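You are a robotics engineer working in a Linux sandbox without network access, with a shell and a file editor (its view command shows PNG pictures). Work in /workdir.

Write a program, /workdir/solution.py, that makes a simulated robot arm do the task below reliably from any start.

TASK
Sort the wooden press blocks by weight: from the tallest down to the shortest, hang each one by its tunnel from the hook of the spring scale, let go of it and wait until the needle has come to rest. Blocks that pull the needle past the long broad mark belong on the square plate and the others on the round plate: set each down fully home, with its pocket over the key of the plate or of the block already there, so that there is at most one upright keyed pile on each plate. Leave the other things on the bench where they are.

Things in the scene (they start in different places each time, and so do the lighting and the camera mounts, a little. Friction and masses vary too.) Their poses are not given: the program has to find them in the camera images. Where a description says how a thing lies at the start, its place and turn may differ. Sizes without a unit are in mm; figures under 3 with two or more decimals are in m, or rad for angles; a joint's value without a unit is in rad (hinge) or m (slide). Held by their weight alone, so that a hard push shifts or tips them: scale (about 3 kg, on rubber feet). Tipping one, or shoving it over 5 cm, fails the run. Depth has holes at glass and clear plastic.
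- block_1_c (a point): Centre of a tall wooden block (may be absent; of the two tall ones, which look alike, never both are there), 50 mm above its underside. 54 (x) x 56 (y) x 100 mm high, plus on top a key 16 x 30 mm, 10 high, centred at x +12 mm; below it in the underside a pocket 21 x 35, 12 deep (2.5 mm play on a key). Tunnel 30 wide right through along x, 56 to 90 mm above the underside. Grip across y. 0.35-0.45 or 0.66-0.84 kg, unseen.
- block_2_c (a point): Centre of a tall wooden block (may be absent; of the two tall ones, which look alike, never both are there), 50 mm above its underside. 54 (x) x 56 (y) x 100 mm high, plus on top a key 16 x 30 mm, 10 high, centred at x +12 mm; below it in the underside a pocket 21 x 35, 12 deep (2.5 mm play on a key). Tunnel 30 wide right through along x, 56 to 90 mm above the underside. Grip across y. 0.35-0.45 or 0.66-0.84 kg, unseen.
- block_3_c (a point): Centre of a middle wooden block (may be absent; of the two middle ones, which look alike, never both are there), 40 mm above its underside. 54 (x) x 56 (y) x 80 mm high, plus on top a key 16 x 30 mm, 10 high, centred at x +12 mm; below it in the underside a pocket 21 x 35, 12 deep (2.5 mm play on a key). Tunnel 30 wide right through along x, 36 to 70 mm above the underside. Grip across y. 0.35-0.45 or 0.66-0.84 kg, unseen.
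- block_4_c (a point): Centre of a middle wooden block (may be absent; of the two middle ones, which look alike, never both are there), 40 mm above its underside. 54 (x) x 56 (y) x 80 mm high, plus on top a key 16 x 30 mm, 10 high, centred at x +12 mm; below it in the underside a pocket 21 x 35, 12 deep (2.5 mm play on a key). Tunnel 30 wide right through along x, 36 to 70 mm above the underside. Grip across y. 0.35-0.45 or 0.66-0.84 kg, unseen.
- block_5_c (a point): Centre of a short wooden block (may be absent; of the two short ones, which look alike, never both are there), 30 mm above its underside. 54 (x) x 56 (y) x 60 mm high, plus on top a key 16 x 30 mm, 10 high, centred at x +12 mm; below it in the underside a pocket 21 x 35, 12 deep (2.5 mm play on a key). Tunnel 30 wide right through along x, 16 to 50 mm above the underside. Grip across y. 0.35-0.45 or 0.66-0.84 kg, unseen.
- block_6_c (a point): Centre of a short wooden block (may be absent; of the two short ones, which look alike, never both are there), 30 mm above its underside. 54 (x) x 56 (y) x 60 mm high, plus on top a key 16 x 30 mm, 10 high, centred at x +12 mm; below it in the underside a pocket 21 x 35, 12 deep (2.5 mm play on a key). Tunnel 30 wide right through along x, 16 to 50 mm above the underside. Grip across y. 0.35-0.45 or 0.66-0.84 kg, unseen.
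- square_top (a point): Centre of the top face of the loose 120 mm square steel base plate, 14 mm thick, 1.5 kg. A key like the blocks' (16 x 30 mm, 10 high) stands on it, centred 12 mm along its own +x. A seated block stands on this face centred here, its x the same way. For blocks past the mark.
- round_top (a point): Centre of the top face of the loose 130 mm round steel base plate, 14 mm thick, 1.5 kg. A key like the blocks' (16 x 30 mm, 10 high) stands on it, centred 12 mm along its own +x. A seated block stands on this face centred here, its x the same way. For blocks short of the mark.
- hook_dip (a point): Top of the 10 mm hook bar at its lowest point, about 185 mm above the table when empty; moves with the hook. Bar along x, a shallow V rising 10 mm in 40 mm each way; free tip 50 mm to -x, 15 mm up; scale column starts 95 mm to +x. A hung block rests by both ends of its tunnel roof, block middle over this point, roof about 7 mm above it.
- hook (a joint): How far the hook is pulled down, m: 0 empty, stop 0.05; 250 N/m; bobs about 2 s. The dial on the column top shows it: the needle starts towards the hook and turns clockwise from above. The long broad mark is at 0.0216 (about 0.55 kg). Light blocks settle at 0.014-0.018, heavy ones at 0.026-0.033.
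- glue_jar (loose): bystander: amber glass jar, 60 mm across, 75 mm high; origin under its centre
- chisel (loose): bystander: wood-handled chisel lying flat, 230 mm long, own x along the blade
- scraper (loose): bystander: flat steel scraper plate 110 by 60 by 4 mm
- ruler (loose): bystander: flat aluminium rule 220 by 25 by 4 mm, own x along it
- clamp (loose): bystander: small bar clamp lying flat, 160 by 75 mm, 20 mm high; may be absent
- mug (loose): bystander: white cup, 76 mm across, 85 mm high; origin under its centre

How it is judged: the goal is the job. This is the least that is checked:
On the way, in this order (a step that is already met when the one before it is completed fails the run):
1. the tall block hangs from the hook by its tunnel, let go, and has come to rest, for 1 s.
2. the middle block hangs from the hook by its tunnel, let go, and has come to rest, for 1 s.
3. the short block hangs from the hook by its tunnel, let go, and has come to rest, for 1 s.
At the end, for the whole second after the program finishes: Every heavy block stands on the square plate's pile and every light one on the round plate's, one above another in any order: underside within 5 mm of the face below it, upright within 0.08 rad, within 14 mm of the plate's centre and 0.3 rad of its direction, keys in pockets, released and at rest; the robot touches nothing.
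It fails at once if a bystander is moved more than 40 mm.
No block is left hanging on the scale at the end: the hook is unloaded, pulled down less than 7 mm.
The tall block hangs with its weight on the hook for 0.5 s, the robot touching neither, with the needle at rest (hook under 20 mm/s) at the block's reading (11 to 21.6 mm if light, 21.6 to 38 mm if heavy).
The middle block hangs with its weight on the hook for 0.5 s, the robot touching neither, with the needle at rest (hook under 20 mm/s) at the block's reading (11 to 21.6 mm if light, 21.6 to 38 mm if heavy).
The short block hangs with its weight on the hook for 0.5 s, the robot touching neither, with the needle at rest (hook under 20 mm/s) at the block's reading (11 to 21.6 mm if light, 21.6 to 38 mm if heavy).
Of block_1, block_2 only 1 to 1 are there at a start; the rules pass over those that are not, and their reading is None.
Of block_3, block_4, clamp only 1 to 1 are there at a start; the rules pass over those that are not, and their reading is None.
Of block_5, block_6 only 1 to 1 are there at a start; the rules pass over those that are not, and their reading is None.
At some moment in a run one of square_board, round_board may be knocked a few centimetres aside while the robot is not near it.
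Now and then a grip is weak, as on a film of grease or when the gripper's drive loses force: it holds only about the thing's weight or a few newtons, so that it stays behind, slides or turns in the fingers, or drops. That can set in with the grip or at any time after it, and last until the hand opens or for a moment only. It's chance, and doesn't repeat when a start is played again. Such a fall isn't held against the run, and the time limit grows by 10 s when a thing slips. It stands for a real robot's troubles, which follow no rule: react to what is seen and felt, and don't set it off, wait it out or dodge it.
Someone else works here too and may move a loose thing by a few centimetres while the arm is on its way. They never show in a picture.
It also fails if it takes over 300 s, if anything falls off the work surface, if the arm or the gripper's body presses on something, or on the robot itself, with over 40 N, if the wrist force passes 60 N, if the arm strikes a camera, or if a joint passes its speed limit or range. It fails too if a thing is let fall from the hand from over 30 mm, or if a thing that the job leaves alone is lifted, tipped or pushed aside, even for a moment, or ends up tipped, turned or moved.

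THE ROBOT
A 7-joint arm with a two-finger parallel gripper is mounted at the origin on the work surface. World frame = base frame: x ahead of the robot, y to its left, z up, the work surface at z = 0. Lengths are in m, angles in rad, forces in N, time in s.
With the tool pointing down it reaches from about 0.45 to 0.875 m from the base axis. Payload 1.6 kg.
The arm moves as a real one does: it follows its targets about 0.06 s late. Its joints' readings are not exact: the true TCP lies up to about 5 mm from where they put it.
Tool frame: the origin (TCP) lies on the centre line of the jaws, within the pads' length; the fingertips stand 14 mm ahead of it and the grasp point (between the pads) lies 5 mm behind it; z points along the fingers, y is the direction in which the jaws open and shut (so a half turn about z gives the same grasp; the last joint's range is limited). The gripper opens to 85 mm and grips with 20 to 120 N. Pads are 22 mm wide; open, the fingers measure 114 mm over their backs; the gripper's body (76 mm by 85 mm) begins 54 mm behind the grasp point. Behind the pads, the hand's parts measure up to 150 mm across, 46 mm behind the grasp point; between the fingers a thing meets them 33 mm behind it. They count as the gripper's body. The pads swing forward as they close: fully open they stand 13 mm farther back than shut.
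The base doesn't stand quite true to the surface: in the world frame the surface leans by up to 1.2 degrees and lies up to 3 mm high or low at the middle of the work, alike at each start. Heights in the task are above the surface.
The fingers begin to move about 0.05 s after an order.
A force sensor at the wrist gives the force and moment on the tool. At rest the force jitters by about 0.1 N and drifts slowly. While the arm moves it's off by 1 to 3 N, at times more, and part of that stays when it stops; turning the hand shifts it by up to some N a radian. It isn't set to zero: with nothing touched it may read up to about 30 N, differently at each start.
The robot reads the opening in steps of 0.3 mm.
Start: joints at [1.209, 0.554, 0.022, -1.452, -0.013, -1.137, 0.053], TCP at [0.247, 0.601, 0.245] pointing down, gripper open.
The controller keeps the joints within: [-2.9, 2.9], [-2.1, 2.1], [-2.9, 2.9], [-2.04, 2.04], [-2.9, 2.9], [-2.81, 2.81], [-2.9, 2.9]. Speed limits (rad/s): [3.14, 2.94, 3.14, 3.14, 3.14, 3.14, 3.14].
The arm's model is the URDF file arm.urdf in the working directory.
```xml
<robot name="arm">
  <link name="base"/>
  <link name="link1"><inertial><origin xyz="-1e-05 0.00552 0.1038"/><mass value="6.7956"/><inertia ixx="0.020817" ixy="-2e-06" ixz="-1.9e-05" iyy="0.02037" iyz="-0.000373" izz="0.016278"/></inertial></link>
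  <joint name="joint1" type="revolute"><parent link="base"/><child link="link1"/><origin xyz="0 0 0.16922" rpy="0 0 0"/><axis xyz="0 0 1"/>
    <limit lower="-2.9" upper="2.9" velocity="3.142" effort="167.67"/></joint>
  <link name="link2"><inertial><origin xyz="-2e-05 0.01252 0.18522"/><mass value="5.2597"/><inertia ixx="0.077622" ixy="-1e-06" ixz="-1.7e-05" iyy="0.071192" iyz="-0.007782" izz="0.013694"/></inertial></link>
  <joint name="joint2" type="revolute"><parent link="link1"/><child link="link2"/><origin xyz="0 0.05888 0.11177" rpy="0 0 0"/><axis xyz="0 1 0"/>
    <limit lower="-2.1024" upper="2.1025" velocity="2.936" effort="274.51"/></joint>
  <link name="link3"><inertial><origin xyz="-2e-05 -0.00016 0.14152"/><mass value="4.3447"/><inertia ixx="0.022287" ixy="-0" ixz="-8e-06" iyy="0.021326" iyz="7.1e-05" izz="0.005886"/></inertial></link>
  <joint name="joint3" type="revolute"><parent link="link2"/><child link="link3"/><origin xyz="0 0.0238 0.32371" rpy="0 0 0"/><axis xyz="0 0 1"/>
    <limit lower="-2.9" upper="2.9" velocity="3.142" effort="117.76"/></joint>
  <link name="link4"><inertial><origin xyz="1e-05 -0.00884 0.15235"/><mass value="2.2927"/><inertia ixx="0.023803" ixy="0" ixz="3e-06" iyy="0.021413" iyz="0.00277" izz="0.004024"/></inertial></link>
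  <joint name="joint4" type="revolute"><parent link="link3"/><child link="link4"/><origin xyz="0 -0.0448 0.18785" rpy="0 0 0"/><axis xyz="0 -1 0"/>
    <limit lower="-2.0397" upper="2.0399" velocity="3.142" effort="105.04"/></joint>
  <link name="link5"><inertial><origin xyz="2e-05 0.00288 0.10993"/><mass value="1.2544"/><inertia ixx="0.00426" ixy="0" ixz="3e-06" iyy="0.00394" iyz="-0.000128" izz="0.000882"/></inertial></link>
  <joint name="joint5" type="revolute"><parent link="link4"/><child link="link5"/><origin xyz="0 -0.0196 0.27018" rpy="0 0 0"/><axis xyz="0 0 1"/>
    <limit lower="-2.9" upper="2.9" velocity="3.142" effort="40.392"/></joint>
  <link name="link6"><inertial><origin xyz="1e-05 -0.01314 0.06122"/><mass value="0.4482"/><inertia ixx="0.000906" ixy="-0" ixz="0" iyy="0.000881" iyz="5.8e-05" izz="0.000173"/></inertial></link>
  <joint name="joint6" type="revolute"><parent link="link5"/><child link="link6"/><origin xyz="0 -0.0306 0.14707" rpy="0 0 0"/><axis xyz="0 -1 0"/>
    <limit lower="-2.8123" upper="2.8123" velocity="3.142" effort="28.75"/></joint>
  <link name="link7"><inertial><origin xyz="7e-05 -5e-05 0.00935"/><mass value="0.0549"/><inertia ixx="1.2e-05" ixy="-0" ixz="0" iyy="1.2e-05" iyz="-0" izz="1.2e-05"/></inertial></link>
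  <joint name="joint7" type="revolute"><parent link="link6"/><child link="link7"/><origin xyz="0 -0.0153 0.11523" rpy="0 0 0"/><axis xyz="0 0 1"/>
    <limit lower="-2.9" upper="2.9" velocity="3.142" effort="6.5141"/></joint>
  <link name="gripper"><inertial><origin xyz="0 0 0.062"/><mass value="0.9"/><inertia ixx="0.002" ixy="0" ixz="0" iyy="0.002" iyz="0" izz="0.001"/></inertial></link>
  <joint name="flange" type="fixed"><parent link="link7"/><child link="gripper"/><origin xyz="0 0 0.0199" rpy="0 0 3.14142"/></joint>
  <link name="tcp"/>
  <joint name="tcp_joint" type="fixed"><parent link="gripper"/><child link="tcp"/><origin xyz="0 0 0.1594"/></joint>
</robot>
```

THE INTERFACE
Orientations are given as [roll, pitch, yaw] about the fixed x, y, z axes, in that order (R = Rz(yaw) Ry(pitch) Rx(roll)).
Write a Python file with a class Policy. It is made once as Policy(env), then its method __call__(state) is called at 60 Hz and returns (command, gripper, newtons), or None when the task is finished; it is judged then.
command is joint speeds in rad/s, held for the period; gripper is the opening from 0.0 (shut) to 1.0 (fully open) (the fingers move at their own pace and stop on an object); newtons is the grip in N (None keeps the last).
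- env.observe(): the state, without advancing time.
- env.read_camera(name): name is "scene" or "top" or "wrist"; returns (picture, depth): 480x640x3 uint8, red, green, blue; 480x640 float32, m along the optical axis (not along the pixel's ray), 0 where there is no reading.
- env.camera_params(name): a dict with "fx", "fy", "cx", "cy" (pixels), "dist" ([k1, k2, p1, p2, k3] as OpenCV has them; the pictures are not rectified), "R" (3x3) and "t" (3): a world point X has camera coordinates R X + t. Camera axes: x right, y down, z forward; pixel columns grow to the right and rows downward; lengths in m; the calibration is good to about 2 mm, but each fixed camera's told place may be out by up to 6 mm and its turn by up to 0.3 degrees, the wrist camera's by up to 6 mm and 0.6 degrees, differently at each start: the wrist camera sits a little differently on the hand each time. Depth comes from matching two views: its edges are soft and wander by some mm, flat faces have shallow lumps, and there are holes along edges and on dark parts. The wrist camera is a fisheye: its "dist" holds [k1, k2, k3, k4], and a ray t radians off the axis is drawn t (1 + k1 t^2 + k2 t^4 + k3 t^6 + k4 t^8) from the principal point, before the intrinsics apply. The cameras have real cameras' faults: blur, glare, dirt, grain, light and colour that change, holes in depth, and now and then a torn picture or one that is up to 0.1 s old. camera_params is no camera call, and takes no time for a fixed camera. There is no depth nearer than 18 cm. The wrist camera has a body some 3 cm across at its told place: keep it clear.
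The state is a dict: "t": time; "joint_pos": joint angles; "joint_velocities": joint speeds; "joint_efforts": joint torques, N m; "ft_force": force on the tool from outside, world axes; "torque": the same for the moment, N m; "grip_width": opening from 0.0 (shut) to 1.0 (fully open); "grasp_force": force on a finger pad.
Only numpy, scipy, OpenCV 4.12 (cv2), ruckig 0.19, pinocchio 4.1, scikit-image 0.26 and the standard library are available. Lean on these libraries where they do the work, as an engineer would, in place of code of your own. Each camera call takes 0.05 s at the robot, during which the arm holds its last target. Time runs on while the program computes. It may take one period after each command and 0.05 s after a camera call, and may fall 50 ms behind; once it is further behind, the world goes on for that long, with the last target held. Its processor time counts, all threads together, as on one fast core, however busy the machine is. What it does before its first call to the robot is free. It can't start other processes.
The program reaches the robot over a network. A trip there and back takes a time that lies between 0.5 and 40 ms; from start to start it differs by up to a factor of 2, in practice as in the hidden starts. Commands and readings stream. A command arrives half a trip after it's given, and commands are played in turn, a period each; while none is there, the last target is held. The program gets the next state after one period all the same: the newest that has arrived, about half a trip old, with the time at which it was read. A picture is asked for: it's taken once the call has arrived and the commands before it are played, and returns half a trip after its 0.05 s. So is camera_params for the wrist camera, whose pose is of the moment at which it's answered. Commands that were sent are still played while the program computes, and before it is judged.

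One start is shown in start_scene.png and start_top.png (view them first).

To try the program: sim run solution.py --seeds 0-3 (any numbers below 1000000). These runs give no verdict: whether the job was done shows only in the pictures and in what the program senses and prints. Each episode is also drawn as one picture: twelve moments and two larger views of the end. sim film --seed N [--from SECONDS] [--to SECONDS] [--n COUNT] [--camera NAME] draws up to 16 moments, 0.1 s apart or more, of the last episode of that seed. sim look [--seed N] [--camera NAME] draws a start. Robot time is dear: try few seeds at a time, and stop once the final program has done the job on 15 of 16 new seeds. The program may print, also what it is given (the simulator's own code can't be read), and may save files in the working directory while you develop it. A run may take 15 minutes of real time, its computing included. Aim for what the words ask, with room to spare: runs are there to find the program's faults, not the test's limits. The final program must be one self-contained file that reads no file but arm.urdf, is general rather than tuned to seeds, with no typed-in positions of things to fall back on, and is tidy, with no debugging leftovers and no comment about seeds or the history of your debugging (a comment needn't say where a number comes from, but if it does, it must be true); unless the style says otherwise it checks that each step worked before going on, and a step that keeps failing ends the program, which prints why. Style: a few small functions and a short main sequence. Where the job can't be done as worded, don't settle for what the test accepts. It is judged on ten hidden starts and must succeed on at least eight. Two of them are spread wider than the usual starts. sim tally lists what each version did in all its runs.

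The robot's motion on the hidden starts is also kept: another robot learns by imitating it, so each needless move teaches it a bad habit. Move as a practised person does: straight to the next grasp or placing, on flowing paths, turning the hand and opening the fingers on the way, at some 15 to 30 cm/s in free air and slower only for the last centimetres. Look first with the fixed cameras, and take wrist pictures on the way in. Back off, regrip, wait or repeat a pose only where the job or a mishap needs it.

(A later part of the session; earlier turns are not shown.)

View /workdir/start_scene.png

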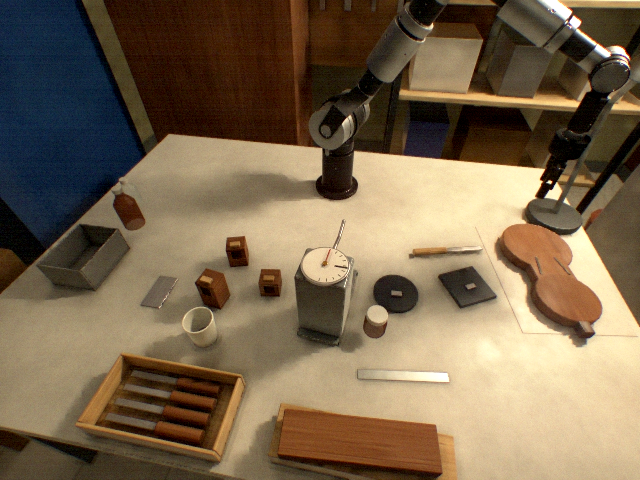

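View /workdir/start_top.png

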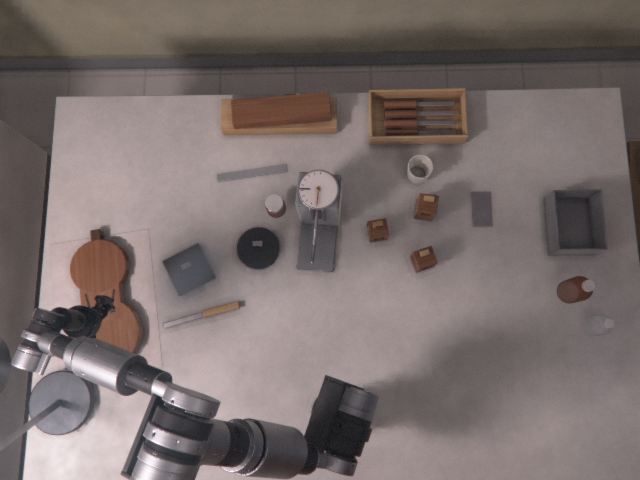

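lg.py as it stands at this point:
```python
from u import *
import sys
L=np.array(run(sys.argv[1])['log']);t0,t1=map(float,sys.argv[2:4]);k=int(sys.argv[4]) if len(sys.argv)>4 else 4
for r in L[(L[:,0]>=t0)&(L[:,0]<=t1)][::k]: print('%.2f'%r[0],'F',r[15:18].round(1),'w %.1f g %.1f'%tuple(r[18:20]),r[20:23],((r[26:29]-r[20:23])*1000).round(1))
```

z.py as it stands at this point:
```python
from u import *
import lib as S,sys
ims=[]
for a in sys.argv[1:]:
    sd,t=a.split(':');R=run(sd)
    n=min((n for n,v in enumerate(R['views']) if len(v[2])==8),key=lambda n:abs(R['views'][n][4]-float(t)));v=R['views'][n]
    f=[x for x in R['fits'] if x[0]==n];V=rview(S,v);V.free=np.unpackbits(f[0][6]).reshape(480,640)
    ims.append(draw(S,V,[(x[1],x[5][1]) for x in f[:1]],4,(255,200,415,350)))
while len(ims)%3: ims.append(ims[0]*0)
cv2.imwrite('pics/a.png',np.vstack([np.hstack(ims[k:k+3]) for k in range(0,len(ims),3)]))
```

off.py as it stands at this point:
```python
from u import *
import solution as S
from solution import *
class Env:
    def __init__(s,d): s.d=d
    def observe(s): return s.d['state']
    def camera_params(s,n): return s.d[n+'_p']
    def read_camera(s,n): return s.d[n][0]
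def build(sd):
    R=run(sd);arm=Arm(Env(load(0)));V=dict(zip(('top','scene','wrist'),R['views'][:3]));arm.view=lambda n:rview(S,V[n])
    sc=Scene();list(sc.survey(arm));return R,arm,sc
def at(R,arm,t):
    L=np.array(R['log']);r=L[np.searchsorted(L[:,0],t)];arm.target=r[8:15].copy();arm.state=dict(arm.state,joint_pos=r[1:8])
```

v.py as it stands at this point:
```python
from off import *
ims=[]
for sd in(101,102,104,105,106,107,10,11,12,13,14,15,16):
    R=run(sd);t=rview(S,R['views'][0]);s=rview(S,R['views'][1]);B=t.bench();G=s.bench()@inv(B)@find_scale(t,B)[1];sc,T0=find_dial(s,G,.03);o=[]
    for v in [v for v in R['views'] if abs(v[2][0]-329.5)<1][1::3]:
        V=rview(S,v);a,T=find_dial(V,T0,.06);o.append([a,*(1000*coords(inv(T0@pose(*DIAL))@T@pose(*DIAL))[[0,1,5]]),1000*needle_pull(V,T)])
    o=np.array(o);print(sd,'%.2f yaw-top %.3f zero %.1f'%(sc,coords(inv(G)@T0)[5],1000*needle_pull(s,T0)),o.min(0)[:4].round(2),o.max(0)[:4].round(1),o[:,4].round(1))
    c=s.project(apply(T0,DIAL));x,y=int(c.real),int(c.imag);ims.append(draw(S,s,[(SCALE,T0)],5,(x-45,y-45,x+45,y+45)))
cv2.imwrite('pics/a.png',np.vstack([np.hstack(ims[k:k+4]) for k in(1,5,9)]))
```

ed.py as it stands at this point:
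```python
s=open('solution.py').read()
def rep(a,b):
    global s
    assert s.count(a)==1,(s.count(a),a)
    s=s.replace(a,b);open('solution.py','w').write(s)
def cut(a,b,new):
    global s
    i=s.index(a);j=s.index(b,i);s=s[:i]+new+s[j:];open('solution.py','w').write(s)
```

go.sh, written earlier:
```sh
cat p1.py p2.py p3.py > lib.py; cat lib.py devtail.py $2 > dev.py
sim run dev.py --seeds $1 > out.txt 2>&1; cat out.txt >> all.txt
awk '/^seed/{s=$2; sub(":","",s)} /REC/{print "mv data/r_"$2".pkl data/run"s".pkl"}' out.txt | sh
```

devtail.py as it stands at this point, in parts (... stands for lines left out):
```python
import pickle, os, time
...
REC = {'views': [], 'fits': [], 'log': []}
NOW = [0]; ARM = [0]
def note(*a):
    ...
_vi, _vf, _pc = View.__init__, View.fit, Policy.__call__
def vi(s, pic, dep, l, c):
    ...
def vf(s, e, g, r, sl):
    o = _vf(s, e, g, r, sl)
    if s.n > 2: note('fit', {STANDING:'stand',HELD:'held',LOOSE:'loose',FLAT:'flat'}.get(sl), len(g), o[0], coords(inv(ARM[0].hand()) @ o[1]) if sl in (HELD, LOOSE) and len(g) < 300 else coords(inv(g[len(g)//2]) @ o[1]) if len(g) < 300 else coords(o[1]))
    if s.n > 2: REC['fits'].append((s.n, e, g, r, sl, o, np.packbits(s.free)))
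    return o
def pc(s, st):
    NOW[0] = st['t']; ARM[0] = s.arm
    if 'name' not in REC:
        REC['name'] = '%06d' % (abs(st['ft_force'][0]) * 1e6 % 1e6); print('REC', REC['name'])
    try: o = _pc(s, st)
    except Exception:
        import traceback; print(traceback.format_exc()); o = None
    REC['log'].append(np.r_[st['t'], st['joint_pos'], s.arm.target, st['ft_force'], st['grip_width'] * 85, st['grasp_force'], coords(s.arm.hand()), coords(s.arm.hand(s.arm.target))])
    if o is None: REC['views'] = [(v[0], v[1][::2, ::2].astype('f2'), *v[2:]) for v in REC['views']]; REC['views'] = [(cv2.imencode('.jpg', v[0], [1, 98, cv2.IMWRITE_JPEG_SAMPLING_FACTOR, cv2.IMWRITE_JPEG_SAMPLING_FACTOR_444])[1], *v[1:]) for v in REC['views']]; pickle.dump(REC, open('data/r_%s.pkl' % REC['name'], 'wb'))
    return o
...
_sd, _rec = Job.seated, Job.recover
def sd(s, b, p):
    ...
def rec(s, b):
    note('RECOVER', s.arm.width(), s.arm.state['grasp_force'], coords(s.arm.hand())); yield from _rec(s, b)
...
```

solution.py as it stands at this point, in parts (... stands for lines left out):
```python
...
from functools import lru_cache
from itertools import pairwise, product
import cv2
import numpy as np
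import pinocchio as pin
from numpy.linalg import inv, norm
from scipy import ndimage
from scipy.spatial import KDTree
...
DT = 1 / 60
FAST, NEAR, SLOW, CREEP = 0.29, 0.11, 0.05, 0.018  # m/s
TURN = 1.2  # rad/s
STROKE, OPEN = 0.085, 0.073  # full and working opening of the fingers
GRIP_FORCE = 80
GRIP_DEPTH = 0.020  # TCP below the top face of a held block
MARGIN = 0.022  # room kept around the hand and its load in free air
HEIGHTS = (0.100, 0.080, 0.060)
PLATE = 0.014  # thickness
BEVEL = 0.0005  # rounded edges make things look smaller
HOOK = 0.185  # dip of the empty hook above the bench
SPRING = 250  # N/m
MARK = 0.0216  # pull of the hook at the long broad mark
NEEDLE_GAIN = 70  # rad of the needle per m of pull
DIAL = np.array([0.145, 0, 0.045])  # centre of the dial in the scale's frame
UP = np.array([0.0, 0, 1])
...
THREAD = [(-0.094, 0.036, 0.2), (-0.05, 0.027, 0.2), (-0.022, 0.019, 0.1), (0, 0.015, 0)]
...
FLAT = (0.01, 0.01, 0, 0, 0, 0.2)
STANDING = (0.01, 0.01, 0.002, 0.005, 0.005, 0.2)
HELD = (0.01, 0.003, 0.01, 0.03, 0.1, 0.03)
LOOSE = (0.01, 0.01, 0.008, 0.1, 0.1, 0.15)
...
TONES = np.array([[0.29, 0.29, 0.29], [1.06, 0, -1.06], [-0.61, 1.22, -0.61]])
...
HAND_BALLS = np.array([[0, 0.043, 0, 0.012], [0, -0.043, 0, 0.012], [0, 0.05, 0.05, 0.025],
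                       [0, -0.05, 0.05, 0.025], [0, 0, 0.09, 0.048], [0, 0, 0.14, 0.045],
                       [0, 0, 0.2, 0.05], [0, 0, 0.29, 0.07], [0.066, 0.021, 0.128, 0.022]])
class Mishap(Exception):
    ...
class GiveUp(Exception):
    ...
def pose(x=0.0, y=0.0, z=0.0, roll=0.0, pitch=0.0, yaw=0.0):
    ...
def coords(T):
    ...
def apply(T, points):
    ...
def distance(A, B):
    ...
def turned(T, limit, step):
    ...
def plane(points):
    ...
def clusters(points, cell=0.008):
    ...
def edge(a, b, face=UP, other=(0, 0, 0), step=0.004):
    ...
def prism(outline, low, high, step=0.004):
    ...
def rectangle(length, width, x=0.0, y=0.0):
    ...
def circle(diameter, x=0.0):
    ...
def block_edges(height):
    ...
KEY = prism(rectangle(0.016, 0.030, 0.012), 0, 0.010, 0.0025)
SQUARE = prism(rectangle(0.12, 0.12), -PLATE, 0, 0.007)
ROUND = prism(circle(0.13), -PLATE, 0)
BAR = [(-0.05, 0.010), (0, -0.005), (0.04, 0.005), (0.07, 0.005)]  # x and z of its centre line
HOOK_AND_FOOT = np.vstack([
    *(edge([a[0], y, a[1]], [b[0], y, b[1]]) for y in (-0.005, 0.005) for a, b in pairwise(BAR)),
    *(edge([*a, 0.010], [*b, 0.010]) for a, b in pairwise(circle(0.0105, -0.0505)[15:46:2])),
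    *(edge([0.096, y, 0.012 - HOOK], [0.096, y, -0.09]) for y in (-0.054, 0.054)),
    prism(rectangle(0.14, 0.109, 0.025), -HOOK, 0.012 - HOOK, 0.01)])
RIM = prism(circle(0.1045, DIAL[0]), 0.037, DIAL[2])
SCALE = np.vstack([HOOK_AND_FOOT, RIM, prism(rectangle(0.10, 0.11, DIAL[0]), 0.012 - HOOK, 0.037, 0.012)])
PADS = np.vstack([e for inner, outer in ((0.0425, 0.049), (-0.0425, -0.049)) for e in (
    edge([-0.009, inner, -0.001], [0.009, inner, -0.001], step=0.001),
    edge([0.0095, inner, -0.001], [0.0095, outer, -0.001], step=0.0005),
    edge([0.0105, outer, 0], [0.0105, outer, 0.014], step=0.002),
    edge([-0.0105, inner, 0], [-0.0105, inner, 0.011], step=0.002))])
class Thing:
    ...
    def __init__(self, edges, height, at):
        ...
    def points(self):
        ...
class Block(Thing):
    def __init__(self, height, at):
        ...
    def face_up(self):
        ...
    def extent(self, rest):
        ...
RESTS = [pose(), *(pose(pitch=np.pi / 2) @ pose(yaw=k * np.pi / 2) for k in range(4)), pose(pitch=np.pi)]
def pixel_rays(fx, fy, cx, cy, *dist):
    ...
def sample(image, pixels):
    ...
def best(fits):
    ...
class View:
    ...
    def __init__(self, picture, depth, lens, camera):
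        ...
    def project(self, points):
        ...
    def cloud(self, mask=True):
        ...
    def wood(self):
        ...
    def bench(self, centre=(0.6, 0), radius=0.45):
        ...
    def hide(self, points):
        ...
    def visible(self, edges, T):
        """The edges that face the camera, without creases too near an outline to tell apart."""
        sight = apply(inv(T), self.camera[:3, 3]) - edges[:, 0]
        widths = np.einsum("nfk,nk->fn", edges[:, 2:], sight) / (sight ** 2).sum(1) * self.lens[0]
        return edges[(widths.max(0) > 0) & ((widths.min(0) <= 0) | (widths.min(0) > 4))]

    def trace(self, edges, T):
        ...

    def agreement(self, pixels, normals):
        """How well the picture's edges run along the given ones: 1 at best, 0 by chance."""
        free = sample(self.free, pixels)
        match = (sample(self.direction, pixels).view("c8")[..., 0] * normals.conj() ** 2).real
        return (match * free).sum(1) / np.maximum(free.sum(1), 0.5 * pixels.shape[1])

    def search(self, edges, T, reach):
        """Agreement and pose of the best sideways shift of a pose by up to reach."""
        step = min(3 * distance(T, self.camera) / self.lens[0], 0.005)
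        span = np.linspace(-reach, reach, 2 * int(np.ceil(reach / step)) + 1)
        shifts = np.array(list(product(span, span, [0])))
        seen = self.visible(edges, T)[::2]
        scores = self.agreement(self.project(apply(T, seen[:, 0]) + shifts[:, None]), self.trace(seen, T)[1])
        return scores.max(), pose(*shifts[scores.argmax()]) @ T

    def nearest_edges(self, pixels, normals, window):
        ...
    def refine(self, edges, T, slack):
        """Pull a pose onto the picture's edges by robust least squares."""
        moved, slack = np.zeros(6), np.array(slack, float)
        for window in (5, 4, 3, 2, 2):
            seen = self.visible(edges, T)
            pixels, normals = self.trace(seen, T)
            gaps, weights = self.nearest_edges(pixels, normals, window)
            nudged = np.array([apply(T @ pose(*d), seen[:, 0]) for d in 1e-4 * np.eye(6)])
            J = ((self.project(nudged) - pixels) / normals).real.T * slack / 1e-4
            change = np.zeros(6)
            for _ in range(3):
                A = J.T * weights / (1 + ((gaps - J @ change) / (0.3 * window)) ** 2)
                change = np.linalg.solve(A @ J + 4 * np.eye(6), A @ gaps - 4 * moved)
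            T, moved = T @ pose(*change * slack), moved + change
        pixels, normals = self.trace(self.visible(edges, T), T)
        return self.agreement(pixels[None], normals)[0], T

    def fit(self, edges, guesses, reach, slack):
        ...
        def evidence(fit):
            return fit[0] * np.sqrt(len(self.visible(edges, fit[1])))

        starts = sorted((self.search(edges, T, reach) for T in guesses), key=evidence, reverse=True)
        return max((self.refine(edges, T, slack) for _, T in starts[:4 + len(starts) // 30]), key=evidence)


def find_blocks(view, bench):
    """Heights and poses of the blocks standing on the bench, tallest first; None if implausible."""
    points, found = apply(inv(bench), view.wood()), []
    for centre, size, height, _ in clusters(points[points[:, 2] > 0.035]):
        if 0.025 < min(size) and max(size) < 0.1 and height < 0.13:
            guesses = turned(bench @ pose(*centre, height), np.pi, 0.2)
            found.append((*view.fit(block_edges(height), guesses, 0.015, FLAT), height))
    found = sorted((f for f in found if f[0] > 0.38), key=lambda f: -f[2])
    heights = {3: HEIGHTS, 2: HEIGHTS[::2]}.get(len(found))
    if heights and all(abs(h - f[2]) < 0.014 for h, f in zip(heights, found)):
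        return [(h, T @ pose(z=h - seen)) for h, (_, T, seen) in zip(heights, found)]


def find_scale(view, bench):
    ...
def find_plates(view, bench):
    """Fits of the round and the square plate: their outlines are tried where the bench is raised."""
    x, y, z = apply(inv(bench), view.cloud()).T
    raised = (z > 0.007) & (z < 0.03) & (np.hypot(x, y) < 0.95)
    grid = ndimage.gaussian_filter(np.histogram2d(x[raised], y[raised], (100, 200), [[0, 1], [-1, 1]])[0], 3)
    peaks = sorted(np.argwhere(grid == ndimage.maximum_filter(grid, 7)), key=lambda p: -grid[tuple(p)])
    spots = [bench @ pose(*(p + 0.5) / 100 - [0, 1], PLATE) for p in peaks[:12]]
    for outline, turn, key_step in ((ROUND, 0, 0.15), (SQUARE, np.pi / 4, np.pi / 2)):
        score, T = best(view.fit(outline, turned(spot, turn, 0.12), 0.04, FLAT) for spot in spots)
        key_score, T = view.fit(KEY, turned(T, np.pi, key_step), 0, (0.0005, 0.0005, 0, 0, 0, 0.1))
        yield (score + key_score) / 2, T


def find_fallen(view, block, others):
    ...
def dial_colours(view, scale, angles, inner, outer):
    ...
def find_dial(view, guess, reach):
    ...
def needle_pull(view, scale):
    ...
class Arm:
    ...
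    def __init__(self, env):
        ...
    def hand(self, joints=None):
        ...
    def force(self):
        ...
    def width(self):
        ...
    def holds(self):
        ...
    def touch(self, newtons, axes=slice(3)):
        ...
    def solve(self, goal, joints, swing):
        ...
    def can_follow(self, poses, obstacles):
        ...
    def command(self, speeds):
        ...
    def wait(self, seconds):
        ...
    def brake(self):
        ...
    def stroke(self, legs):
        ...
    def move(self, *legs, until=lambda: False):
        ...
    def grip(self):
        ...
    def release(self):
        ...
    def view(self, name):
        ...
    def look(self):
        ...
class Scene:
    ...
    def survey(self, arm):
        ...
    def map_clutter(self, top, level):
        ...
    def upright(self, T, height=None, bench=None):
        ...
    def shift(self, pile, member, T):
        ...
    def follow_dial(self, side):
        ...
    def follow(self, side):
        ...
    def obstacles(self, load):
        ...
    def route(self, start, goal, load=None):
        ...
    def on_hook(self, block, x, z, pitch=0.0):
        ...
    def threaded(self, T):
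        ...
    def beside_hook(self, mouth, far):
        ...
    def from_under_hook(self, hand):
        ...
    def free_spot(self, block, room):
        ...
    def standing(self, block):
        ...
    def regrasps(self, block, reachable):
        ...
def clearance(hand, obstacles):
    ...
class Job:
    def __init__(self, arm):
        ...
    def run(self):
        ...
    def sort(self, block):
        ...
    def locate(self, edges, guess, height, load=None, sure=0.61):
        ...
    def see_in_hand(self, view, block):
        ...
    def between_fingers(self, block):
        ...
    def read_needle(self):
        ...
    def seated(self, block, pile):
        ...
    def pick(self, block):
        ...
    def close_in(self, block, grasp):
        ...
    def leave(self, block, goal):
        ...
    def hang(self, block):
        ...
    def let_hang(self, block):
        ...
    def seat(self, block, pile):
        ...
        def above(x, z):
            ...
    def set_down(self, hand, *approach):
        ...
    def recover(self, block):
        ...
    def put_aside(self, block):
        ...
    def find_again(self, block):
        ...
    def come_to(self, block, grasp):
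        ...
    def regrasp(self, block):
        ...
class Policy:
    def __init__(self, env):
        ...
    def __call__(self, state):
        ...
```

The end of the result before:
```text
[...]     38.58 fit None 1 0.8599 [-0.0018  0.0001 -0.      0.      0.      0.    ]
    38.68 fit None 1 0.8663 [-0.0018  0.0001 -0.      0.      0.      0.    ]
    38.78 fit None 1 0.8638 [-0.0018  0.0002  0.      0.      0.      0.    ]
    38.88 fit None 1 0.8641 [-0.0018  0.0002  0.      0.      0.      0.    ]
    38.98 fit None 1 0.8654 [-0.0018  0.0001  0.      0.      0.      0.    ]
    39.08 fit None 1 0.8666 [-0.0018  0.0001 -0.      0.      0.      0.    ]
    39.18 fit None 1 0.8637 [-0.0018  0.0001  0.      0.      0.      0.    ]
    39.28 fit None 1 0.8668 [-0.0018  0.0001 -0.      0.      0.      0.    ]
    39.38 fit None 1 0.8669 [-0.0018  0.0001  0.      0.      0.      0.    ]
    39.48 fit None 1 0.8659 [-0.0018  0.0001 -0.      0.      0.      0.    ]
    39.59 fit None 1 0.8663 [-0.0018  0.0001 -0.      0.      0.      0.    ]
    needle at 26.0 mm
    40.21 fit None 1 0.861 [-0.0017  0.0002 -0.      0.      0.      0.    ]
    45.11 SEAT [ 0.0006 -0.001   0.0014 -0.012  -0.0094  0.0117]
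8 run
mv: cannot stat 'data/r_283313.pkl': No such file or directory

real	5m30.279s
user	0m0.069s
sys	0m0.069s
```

```bash
cd /workdir; grep -v 'fit None' out.txt | sed -n 1,24p; python3 lg.py 24 6.35 6.8 2
sed -i "s/if s.n > 2: note/if s.n > 2 and e is not RIM: note/" devtail.py
python3 - <<'E'
s=open('devtail.py').read()
a=s.index("    if o is None: REC");b=s.index("\n",a)
s=s[:a]+"    if o is None: dump()"+s[b:]+'''
def dump():
    R = dict(REC, views=[(cv2.imencode('.jpg', v[0], [1, 98, cv2.IMWRITE_JPEG_SAMPLING_FACTOR, cv2.IMWRITE_JPEG_SAMPLING_FACTOR_444])[1], v[1][::2, ::2].astype('f2'), *v[2:]) for v in REC['views']])
    pickle.dump(R, open('data/r_%s.pkl' % REC['name'], 'wb'))
'''
s=s.replace("; yield from _rec(s, b)","; yield from _rec(s, b); dump()")
open('devtail.py','w').write(s)
E
sh go.sh 20; cat out.txt | head -40; python3 z.py 20:9.3 20:13.3 20:16.2 20:17.9 20:18.4
```

View /workdir/pics/a.png

```text
seed 20: stopped at 19.47 s: the arm or the gripper's body pressed on something with over 40 N (gripper body on block_1_c7) (19.47 s, 1.27 s of it while the program computed)
  peaks (forces smoothed over 0.04 s; joint_speed as a share of its limit): {'wrist_N': 9.02, 'joint_speed': 0.37}; upsets: ['block_1 was moved 26 mm at 3.4 s']
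  printed:
    REC 283313
    4.55 fit stand 5 0.6541 [ 0.0111 -0.0254  0.0003 -0.0032  0.0017  0.0035]
    5.94 fit flat 5 0.9552 [ 0.0046  0.0028 -0.0001 -0.0034 -0.0001 -0.1499]
    5.94 fit flat 5 0.8547 [ 0.0051  0.0015 -0.0002  0.0032  0.0005 -0.0558]
    9.18 fit held 24 0.7683 [ 0.0015 -0.0002  0.019   0.0048  0.0048  0.0039]
    9.18 fit stand 5 0.7751 [ 0.0025  0.0008 -0.0002  0.0042  0.0013 -0.0009]
    needle at 26.0 mm
    13.28 fit loose 24 0.558 [ 0.0023  0.0001  0.0228 -0.0048  0.0208 -0.0045]
    13.28 fit loose 240 0.5582 [ 0.0023  0.0001  0.0228 -0.0049  0.0207 -0.0045]
    13.76 fit flat 5 0.9585 [ 0.0045  0.0029 -0.0001 -0.0034 -0.0001 -0.1499]
    13.76 fit flat 5 0.8497 [ 0.0052  0.0017 -0.0002  0.0032  0.0005 -0.0568]
    16.44 fit held 24 0.6433 [0.0023 0.0001 0.0229 0.0025 0.0077 0.    ]
    16.44 fit held 240 0.6437 [0.0023 0.     0.0228 0.0028 0.0074 0.0006]
    16.44 fit stand 5 0.8884 [ 0.0077  0.0021 -0.0002  0.0006 -0.0004 -0.0541]
    17.94 fit loose 24 0.358 [-0.0007 -0.0024  0.031   0.0353  0.0615  0.0024]
    17.94 fit loose 240 0.6239 [ 0.0061 -0.001  -0.0052  0.029   0.2131  0.007 ]
    17.94 SEAT [-0.0157  0.0009 -0.015   0.0251  0.204   0.0057]
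    100 mm block: the block is not fully home
    17.94 RECOVER 0.0729 0.0 [ 0.4949  0.1725  0.0987 -0.0151 -0.0267  0.5364]
    18.36 fit loose 24 0.369 [-0.0001 -0.0016  0.0206  0.0299  0.0258 -0.0088]
    18.36 fit loose 240 0.4788 [ 0.0062 -0.0006 -0.0058  0.0354  0.1465 -0.0203]
6.35 F [-1.  -4.3  1.8] w 54.8 g 84.8 [ 0.5719 -0.1859  0.1272] [-11.6   9.9   7. ]
6.38 F [-1.2 -4.1  2.5] w 54.8 g 84.8 [ 0.5673 -0.1819  0.132 ] [-13.   11.4   5.9]
6.42 F [-2.  -3.8  2.4] w 54.8 g 84.8 [ 0.5618 -0.1772  0.1363] [-14.   12.6   4.9]
6.45 F [-0.8 -3.8  3. ] w 54.8 g 84.8 [ 0.5557 -0.1718  0.1402] [-14.5  13.2   4.1]
6.48 F [-2.1 -2.2  3.5] w 54.8 g 84.8 [ 0.5489 -0.1659  0.1437] [-14.6  13.6   3.6]
6.52 F [-2.3 -2.1  4.1] w 54.8 g 84.8 [ 0.5418 -0.1598  0.1469] [-14.3  13.7   3.5]
6.55 F [-0.8 -1.9  1.5] w 54.8 g 85.5 [ 0.5348 -0.1535  0.1498] [-14.   13.5   3.6]
6.58 F [-0.3 -1.8  2.1] w 54.8 g 85.5 [ 0.5278 -0.147   0.1525] [-13.8  13.2   3.9]
6.62 F [ 1.  -2.9  2.4] w 55.1 g 41.2 [ 0.5209 -0.1405  0.1553] [-13.3  12.4   3.9]
6.65 F [-0.8 -1.2  3.4] w 55.5 g 27.2 [ 0.5142 -0.1341  0.1581] [-10.7   9.8   2.9]
6.68 F [-4.1  0.2  3.8] w 55.5 g 22.7 [ 0.508  -0.1282  0.1609] [-6.7  5.7  1.1]
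6.72 F [-4.7  0.3  4.2] w 54.4 g 90.1 [ 0.5034 -0.1234  0.163 ] [-2.4  1.1 -1. ]
6.75 F [-5.2  0.9  3.5] w 54.4 g 90.1 [ 0.501  -0.1205  0.1645] [ 0.1 -1.7 -2.5]
6.78 F [-3.3 -1.3  2.4] w 54.4 g 90.1 [ 0.5008 -0.1196  0.1651] [ 0.3 -2.7 -3.3]
seed 20: ran (65.76 s, 2.13 s of it while the program computed)
  peaks (forces smoothed over 0.04 s; joint_speed as a share of its limit): {'wrist_N': 11.97, 'joint_speed': 0.41}; upsets: ['block_1 was moved 26 mm at 3.4 s']
  printed:
    REC 283313
    4.54 fit stand 5 0.6578 [ 0.0111 -0.0255  0.0002 -0.0021  0.0012  0.004 ]
    5.93 fit flat 5 0.9549 [ 0.0046  0.0027 -0.0001 -0.0034 -0.0001 -0.1499]
    5.93 fit flat 5 0.8544 [ 0.0051  0.0015 -0.0002  0.0032  0.0005 -0.0562]
    9.17 fit held 24 0.7696 [ 0.0015 -0.0003  0.0191  0.0053  0.0046  0.0046]
    9.17 fit stand 5 0.7717 [ 0.0024  0.0008 -0.0004  0.004   0.0013 -0.0004]
    needle at 26.0 mm
    13.25 fit loose 24 0.5514 [ 0.0023 -0.      0.022  -0.004   0.0174 -0.0015]
    13.25 fit loose 240 0.5515 [ 0.0023 -0.      0.022  -0.004   0.0175 -0.0015]
    13.78 fit flat 5 0.9572 [ 0.0045  0.0029 -0.0001 -0.0034 -0.0001 -0.1499]
    13.78 fit flat 5 0.8507 [ 0.0052  0.0016 -0.0002  0.0032  0.0005 -0.0567]
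    16.47 fit held 24 0.6401 [ 0.0025  0.0001  0.0224  0.0028  0.0069 -0.002 ]
    16.47 fit held 240 0.6405 [ 0.0025  0.0001  0.0224  0.0026  0.0068 -0.0021]
    16.47 fit stand 5 0.8878 [ 0.0076  0.0021 -0.0002  0.0006 -0.0004 -0.0543]
    17.90 fit loose 24 0.3655 [-0.0003 -0.0024  0.0307  0.0356  0.0634  0.0011]
    17.90 fit loose 240 0.6182 [ 0.0065 -0.001  -0.0053  0.0245  0.216   0.0153]
    17.90 SEAT [-0.016   0.0002 -0.0144  0.0207  0.2078  0.0167]
    100 mm block: the block is not fully home
    17.90 RECOVER 0.0729 0.0 [ 0.4947  0.1723  0.0992 -0.015  -0.0259  0.5389]
    18.27 fit loose 24 0.3814 [ 0.0023 -0.0016  0.0195  0.0292  0.045  -0.0066]
    18.27 fit loose 240 0.4311 [ 0.0049 -0.0004 -0.0054  0.0285  0.122  -0.0099]
    18.64 fit loose 24 0.4329 [ 0.0036 -0.0016  0.0193  0.0244  0.0532 -0.0112]
    18.64 fit loose 240 0.4337 [-0.0035 -0.0006  0.0063  0.0242  0.0086 -0.0242]
    20.06 fit loose 540 0.5907 [ 0.4734  0.1602  0.1184 -0.0415  0.1246 -2.6459]
    23.82 fit loose 5 0.9074 [ 0.0038  0.0006 -0.0448  0.0701  0.1974  0.0522]
    25.43 SEAT [ 0.0009 -0.0028  0.0076  0.0213  0.3055 -3.1403]
    25.79 fit flat 5 0.9606 [ 0.0046  0.0025 -0.0001  0.0067 -0.0014  0.3   ]
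    25.79 fit flat 5 0.6456 [-0.0035  0.001   0.0001  0.003  -0.0016 -0.004 ]
    29.38 fit held 24 0.8102 [ 0.0003  0.0002  0.0208 -0.0048  0.0041  0.0046]
    29.38 fit stand 5 0.9239 [-0.0002  0.0002 -0.0004 -0.0012  0.001  -0.0009]
    31.19 fit loose 24 0.8066 [ 0.     -0.0003  0.0216  0.0033  0.0021  0.0143]
    31.19 SEAT [ 0.0004 -0.0004  0.0008  0.0068 -0.0039  0.0089]
    33.88 fit stand 5 0.8324 [ 0.0005  0.0037  0.0001 -0.0025  0.0003 -0.0247]
    35.23 fit flat 5 0.9553 [ 0.0046  0.0028 -0.0001 -0.0034 -0.0001 -0.1499]
    35.23 fit flat 5 0.5968 [-0.0033 -0.0001  0.      0.0062 -0.0029  0.0135]
    37.34 fit held 24 0.9124 [-0.0001 -0.0003  0.0193  0.0025  0.0083  0.0086]
    37.34 fit stand 5 0.7396 [-0.      0.     -0.0003  0.004   0.0009  0.0001]
```

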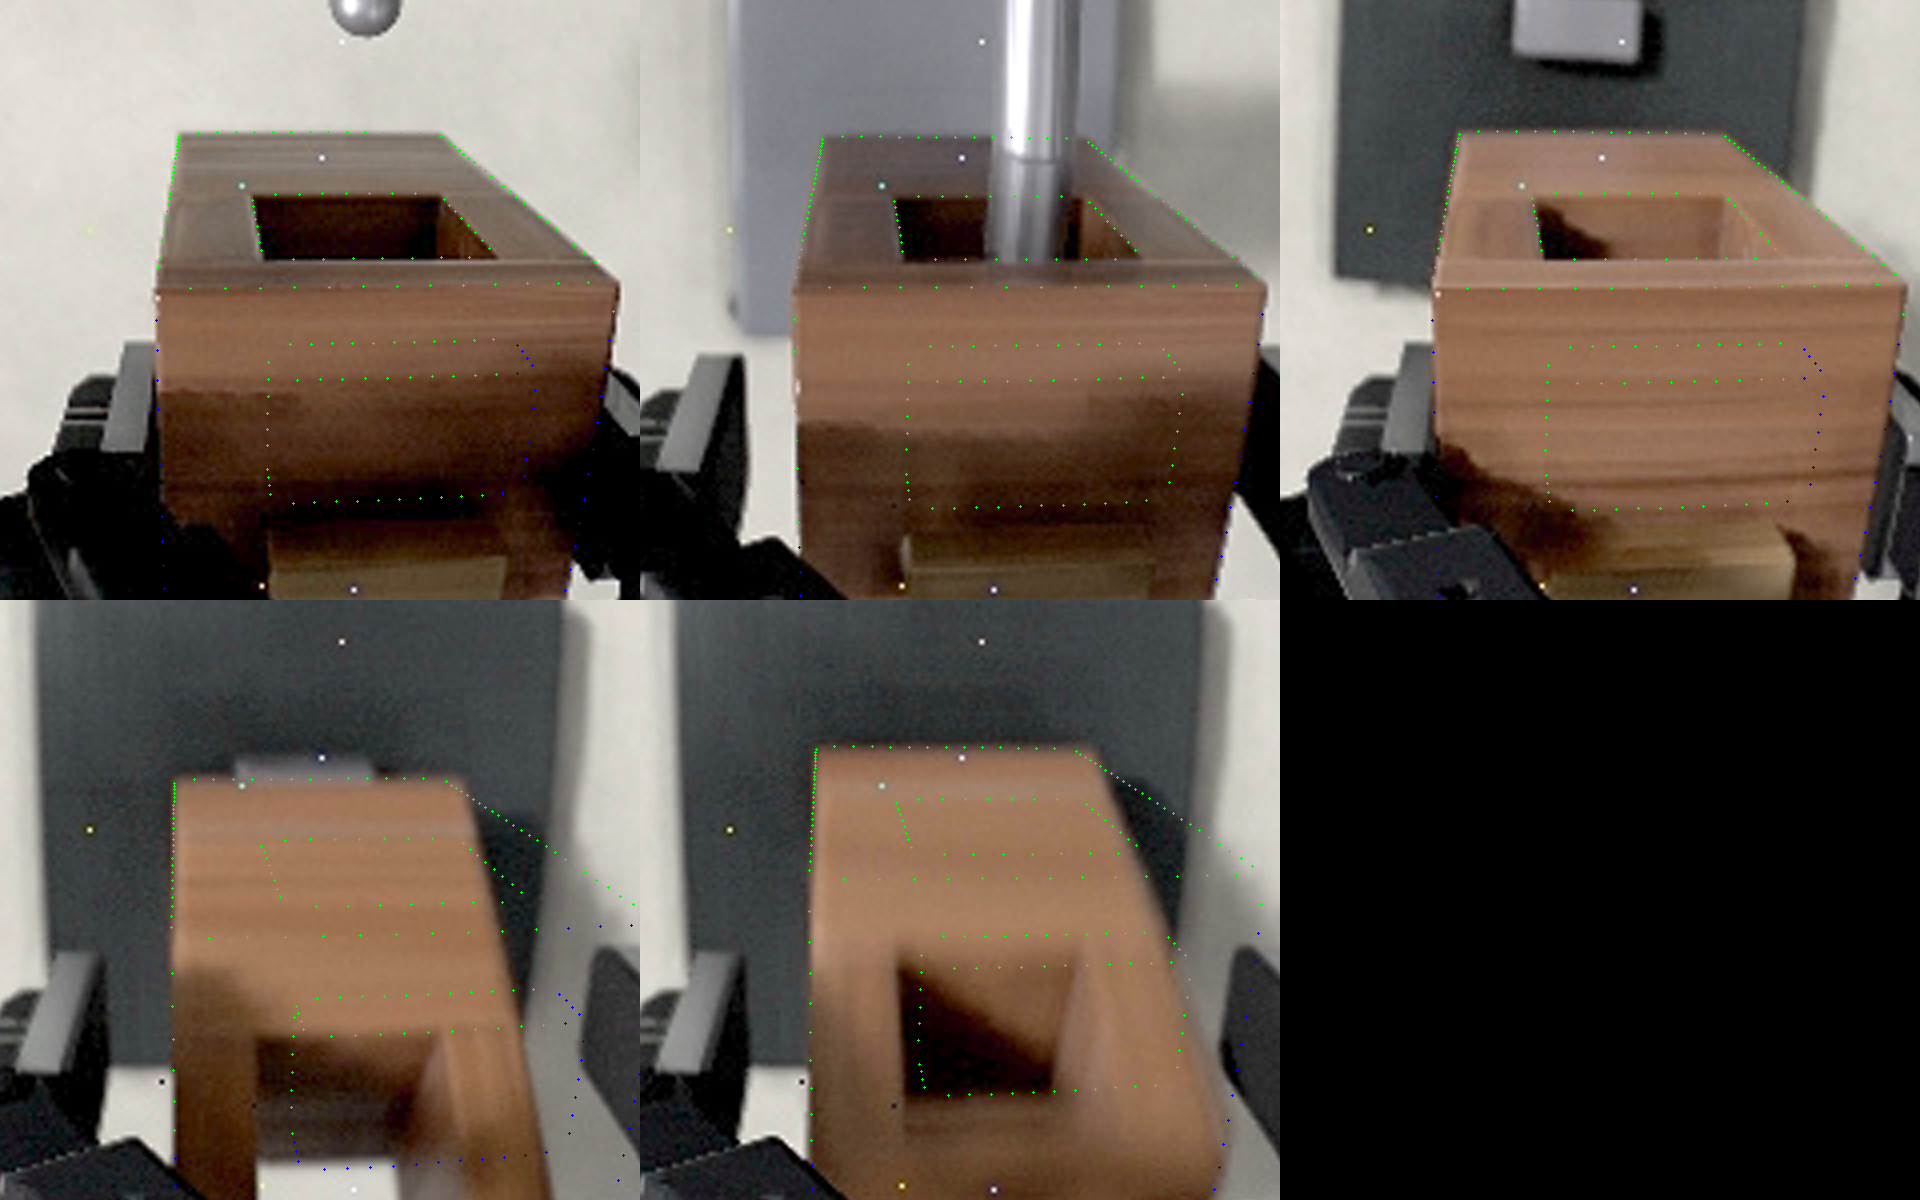

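```bash
cd /workdir; cat > v.py <<'E'
from off import *
R,arm,sc=build(20);t=rview(S,R['views'][0]);B=t.bench();bl=find_blocks(t,B);print([coords(b[1]) for b in bl])
a=draw(S,t,[],5,(350,170,510,330));b=draw(S,t,[(block_edges(h),T) for h,T in bl],5,(350,170,510,330))
f=R['fits'][0];V=rview(S,R['views'][f[0]]);V.free=np.unpackbits(f[6]).reshape(480,640);c=draw(S,V,[(f[1],f[5][1])],4,(250,160,450,360))
cv2.imwrite('pics/a.png',np.hstack([a,b,c]))
E
python3 v.py
```

View /workdir/pics/a.png

```text
[array([ 0.3223, -0.3155,  0.1021, -0.0044, -0.0185, -2.7561]), array([ 0.5494, -0.3139,  0.0864, -0.0031, -0.0187, -0.0223]), array([ 0.4068, -0.4453,  0.0638, -0.0026, -0.0188,  0.1492])]
```

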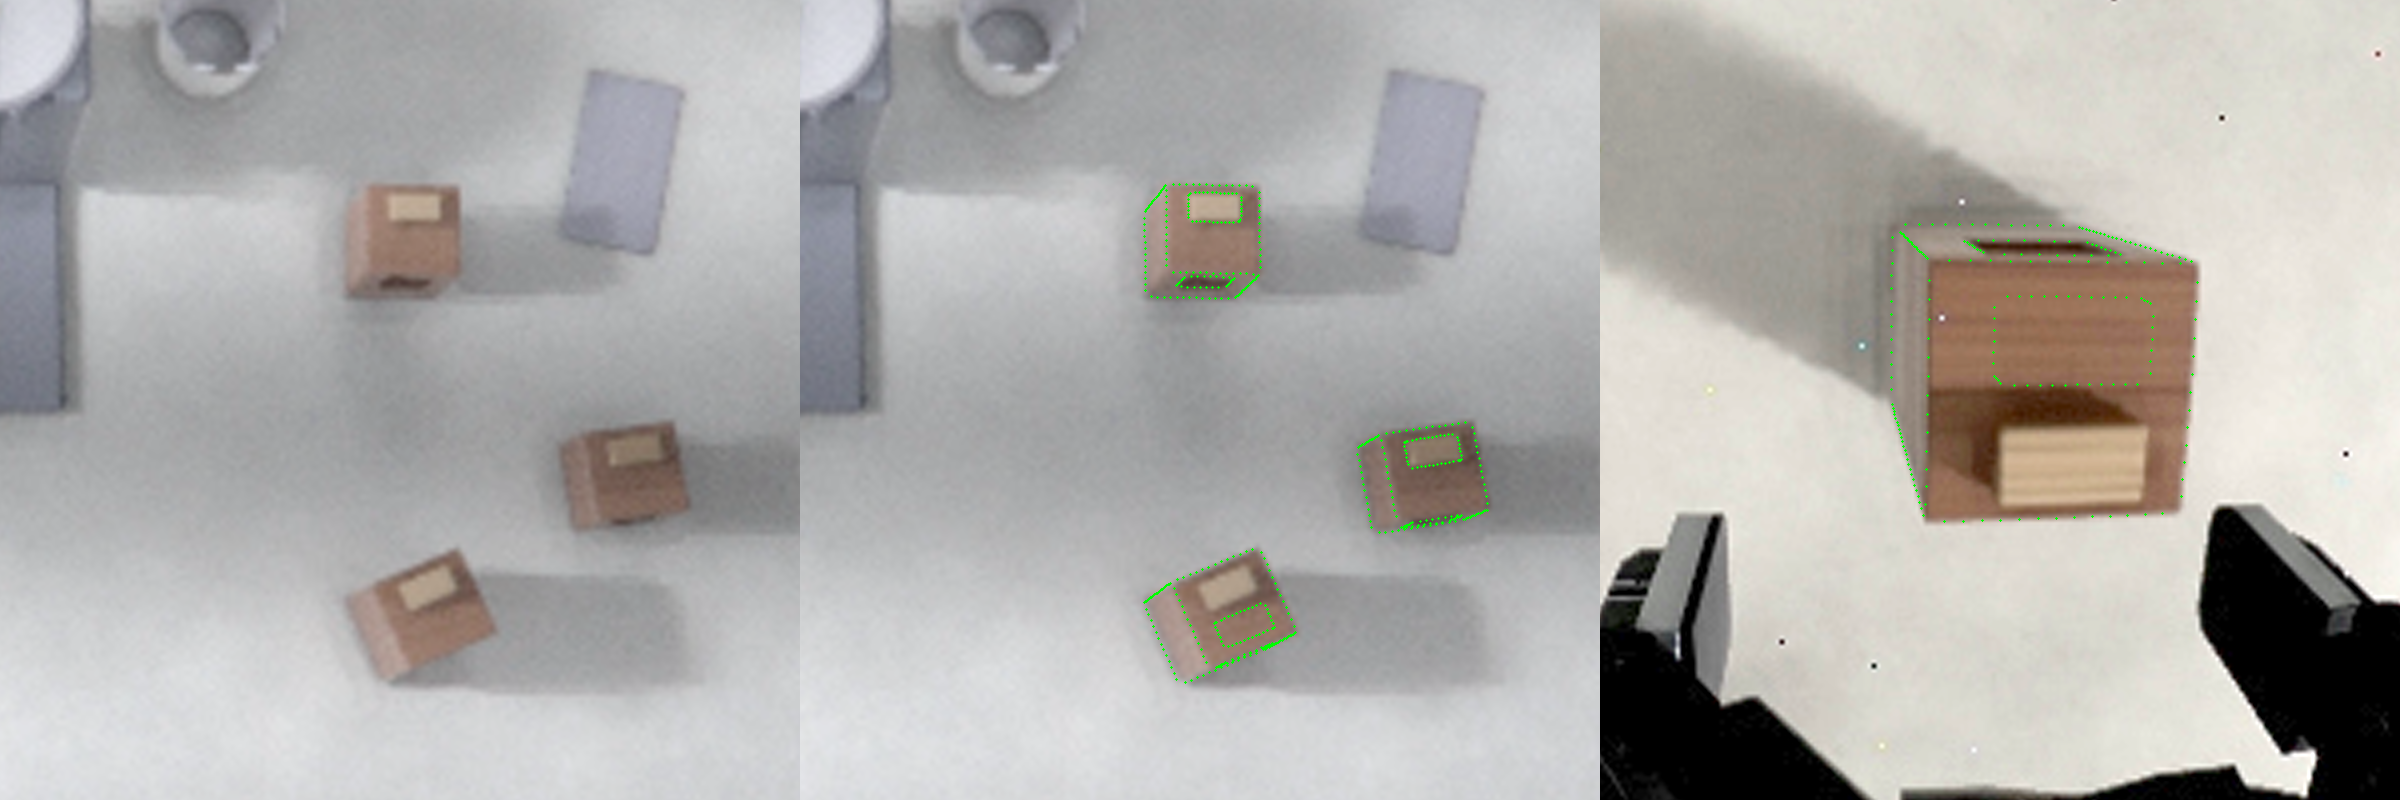

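```bash
cd /workdir; python3 - <<'E'
from ed import *
rep("edges[(widths.max(0) > 0) & ((widths.min(0) <= 0) |","edges[(widths.max(0) > 0.5) & ((widths.min(0) <= 0.5) |")
rep('''def find_blocks(''','''def find_key(view, T, step=np.pi / 2):
    """Fit of a block or plate that is already placed, turned to where its key is seen."""
    return best(view.refine(KEY, guess, (0.001, 0.001, 0, 0, 0, 0.06)) for guess in turned(T, np.pi, step))


def find_blocks(''')
rep("[(h, T @ pose(z=h - seen)) for","[(h, find_key(view, T)[1] @ pose(z=h - seen)) for")
rep("turned(bench @ pose(*centre, height), np.pi, 0.2)","turned(bench @ pose(*centre, height), np.pi, 0.12)")
rep("view.fit(KEY, turned(T, np.pi, key_step), 0, (0.0005, 0.0005, 0, 0, 0, 0.1))","find_key(view, T, key_step)")
rep('''        pixels, normals = self.trace(self.visible(edges, T), T)
        return self.agreement(pixels[None], normals)[0], T
''','''        return self.score(edges, T), T
''')
rep('''    def search(''','''    def score(self, edges, T):
        pixels, normals = self.trace(self.visible(edges, T), T)
        return self.agreement(pixels[None], normals)[0]

    def search(''')
E
cat > v.py <<'E'
from off import *
rows=[];W=[]
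for sd in(101,102,103,104,105,106,107,10,11,12,13,14,15,16,*range(20,28)):
    R=run(sd);t=rview(S,R['views'][0]);B=t.bench();o=''
    q=lambda v,T:sorted(v.refine(KEY,g,(.001,.001,0,0,0,.06))[0] for g in turned(T,np.pi,np.pi/2)[:4])[:1:-1]
    for h,T in find_blocks(t,B): o+=' %.2f/%.2f(%.1f)'%(*q(t,T),coords(T)[5])
    for a,T in find_plates(t,B): o+=' P%.2f/%.2f(%.1f)'%(*q(t,T),coords(T)[5])
    print(sd,o)
    for f in R['fits']:
        isb=abs(f[1][:,0,0].max()-.027)<.001
        if isb and (f[4]==STANDING or f[4]==LOOSE and len(f[2]) in(24,30,240,325) and f[5][0]>.42):
            V=rview(S,R['views'][f[0]]);V.free=np.unpackbits(f[6]).reshape(480,640);E,T=f[1],f[5][1]
            if f[4]==STANDING: W.append([sd,*q(V,T)]);continue
            rows.append([sd,R['views'][f[0]][4],V.score(E,T),V.score(KEY,T),V.score(E[abs(E[:,1,0])>.9],T),V.score(E[abs(E[:,1,1])<.1],T)])
r=np.array(rows);print(len(r));print(r[np.argsort(r[:,4])][:32].round(2));W=np.array(W);print(W[np.argsort(W[:,1]-W[:,2])][:8].round(2))
E
python3 v.py
```

```text
101  0.67/0.14(0.3) 0.59/0.11(0.1) 0.59/0.12(0.3) P0.73/-0.04(-0.3) P0.72/-0.00(0.2)
102  0.61/0.27(0.6) 0.67/0.01(-0.3) 0.61/0.07(-0.1) P0.61/0.04(-0.1) P0.71/0.05(-0.4)
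103  0.71/0.10(-0.4) 0.70/0.13(0.3) 0.50/0.17(-0.1) P0.76/0.04(-0.1) P0.68/-0.02(-0.0)
104  0.64/0.13(0.5) 0.67/0.06(-0.5) 0.60/0.13(0.1) P0.74/-0.00(-0.1) P0.67/0.08(-0.5)
105  0.61/0.11(-0.0) 0.67/0.17(0.1) 0.70/0.02(0.2) P0.70/0.01(-0.3) P0.75/0.12(-0.5)
106  0.56/0.03(0.1) 0.54/0.13(0.7) 0.58/0.00(0.1) P0.75/-0.01(0.2) P0.75/0.15(-0.0)
107  0.57/0.14(-0.3) 0.65/0.17(-0.9) P0.65/0.03(-0.1) P0.53/0.04(0.5)
10  0.67/0.07(-0.6) 0.60/0.08(-0.4) P0.64/0.09(-0.3) P0.70/0.00(0.5)
11  0.68/0.02(0.4) 0.75/0.02(0.4) P0.72/0.06(0.0) P0.75/0.03(-0.4)
12  0.63/-0.00(-0.0) 0.68/0.06(0.0) 0.53/0.08(0.4) P0.54/-0.07(0.2) P0.72/-0.04(0.0)
13  0.62/0.08(-0.4) 0.62/0.02(0.4) 0.59/0.01(0.6) P0.54/0.03(0.5) P0.58/0.00(-0.5)
14  0.68/0.06(-0.0) 0.62/0.02(-0.2) 0.61/0.11(0.5) P0.73/-0.01(-0.1) P0.62/-0.02(-0.1)
15  0.72/0.06(-0.0) 0.64/0.04(-0.0) 0.61/0.12(0.1) P0.72/-0.01(0.0) P0.56/0.03(0.1)
16  0.58/0.13(0.2) 0.51/0.14(-0.3) 0.49/0.08(0.3) P0.58/0.06(0.2) P0.71/0.02(0.2)
20  0.61/0.24(0.4) 0.65/0.17(-0.0) 0.57/0.02(0.1) P0.72/0.00(0.2) P0.58/0.03(0.5)
21  0.51/0.20(-0.1) 0.62/0.09(0.2) P0.74/-0.04(0.0) P0.74/0.03(0.2)
22  0.64/0.12(0.1) 0.66/0.14(0.3) 0.57/0.03(-0.3) P0.70/0.08(-0.3) P0.65/-0.03(0.4)
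23  0.61/0.07(-0.3) 0.58/0.07(0.2) 0.44/0.02(-0.1) P0.76/0.04(-0.1) P0.58/0.06(-0.3)
24  0.71/0.10(0.3) 0.60/0.06(-0.3) P0.76/0.11(-0.3) P0.74/0.13(-0.4)
25  0.64/0.01(-0.1) 0.64/0.10(-0.3) P0.62/-0.04(-0.3) P0.70/-0.04(0.1)
26  0.75/0.09(0.4) 0.61/0.09(-0.7) P0.73/-0.02(-0.1) P0.60/0.01(0.2)
27  0.66/0.05(0.2) 0.63/0.14(0.5) 0.66/0.18(0.4) P0.62/0.13(0.0) P0.81/0.13(-0.2)
153
[[107.    32.77   0.19   0.13  -0.08  -0.04]
 [107.    32.22   0.42   0.37   0.01   0.25]
 [107.    33.33   0.41   0.49   0.07   0.3 ]
 [107.    31.63   0.35   0.35   0.07   0.16]
 [ 20.    13.25   0.53   0.12   0.25   0.62]
 [ 20.    13.25   0.53   0.12   0.25   0.62]
 [ 20.    18.27   0.4   -0.03   0.5    0.45]
 [ 20.    18.64   0.4    0.25   0.51   0.46]
 [106.    17.46   0.75   0.59   0.53   0.77]
 [106.    51.08   0.56   0.45   0.56   0.65]
 [106.    51.08   0.56   0.45   0.56   0.65]
 [ 24.    35.53   0.75   0.67   0.61   0.66]
 [ 20.    18.64   0.42   0.38   0.63   0.47]
 [ 22.    31.82   0.73   0.54   0.63   0.68]
 [106.    28.72   0.59   0.42   0.64   0.76]
 [ 20.    17.9    0.61   0.22   0.65   0.57]
 [105.    33.39   0.59   0.46   0.67   0.63]
 [ 23.    26.29   0.72   0.58   0.68   0.78]
 [106.    34.18   0.66   0.59   0.7    0.77]
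 [106.    34.18   0.66   0.59   0.7    0.77]
 [ 22.    49.02   0.71   0.67   0.72   0.75]
 [104.    39.38   0.77   0.72   0.73   0.74]
 [ 22.    43.17   0.73   0.62   0.73   0.85]
 [ 16.    50.77   0.7    0.65   0.75   0.78]
 [106.    28.72   0.59   0.46   0.75   0.78]
 [ 16.    50.77   0.7    0.65   0.77   0.77]
 [106.    45.94   0.63   0.51   0.78   0.81]
 [ 27.    29.32   0.75   0.61   0.79   0.85]
 [ 23.    47.06   0.77   0.65   0.79   0.8 ]
 [ 27.    45.11   0.82   0.77   0.8    0.81]
 [104.    29.92   0.75   0.68   0.81   0.88]
 [106.    12.65   0.69   0.59   0.81   0.84]]
[[105.     0.     0.  ]
 [103.     0.     0.  ]
 [103.     0.42   0.36]
 [ 23.     0.68   0.38]
 [ 21.     0.58   0.2 ]
 [ 13.     0.9    0.51]
 [ 27.     0.65   0.24]
 [ 26.     0.68   0.27]]
```

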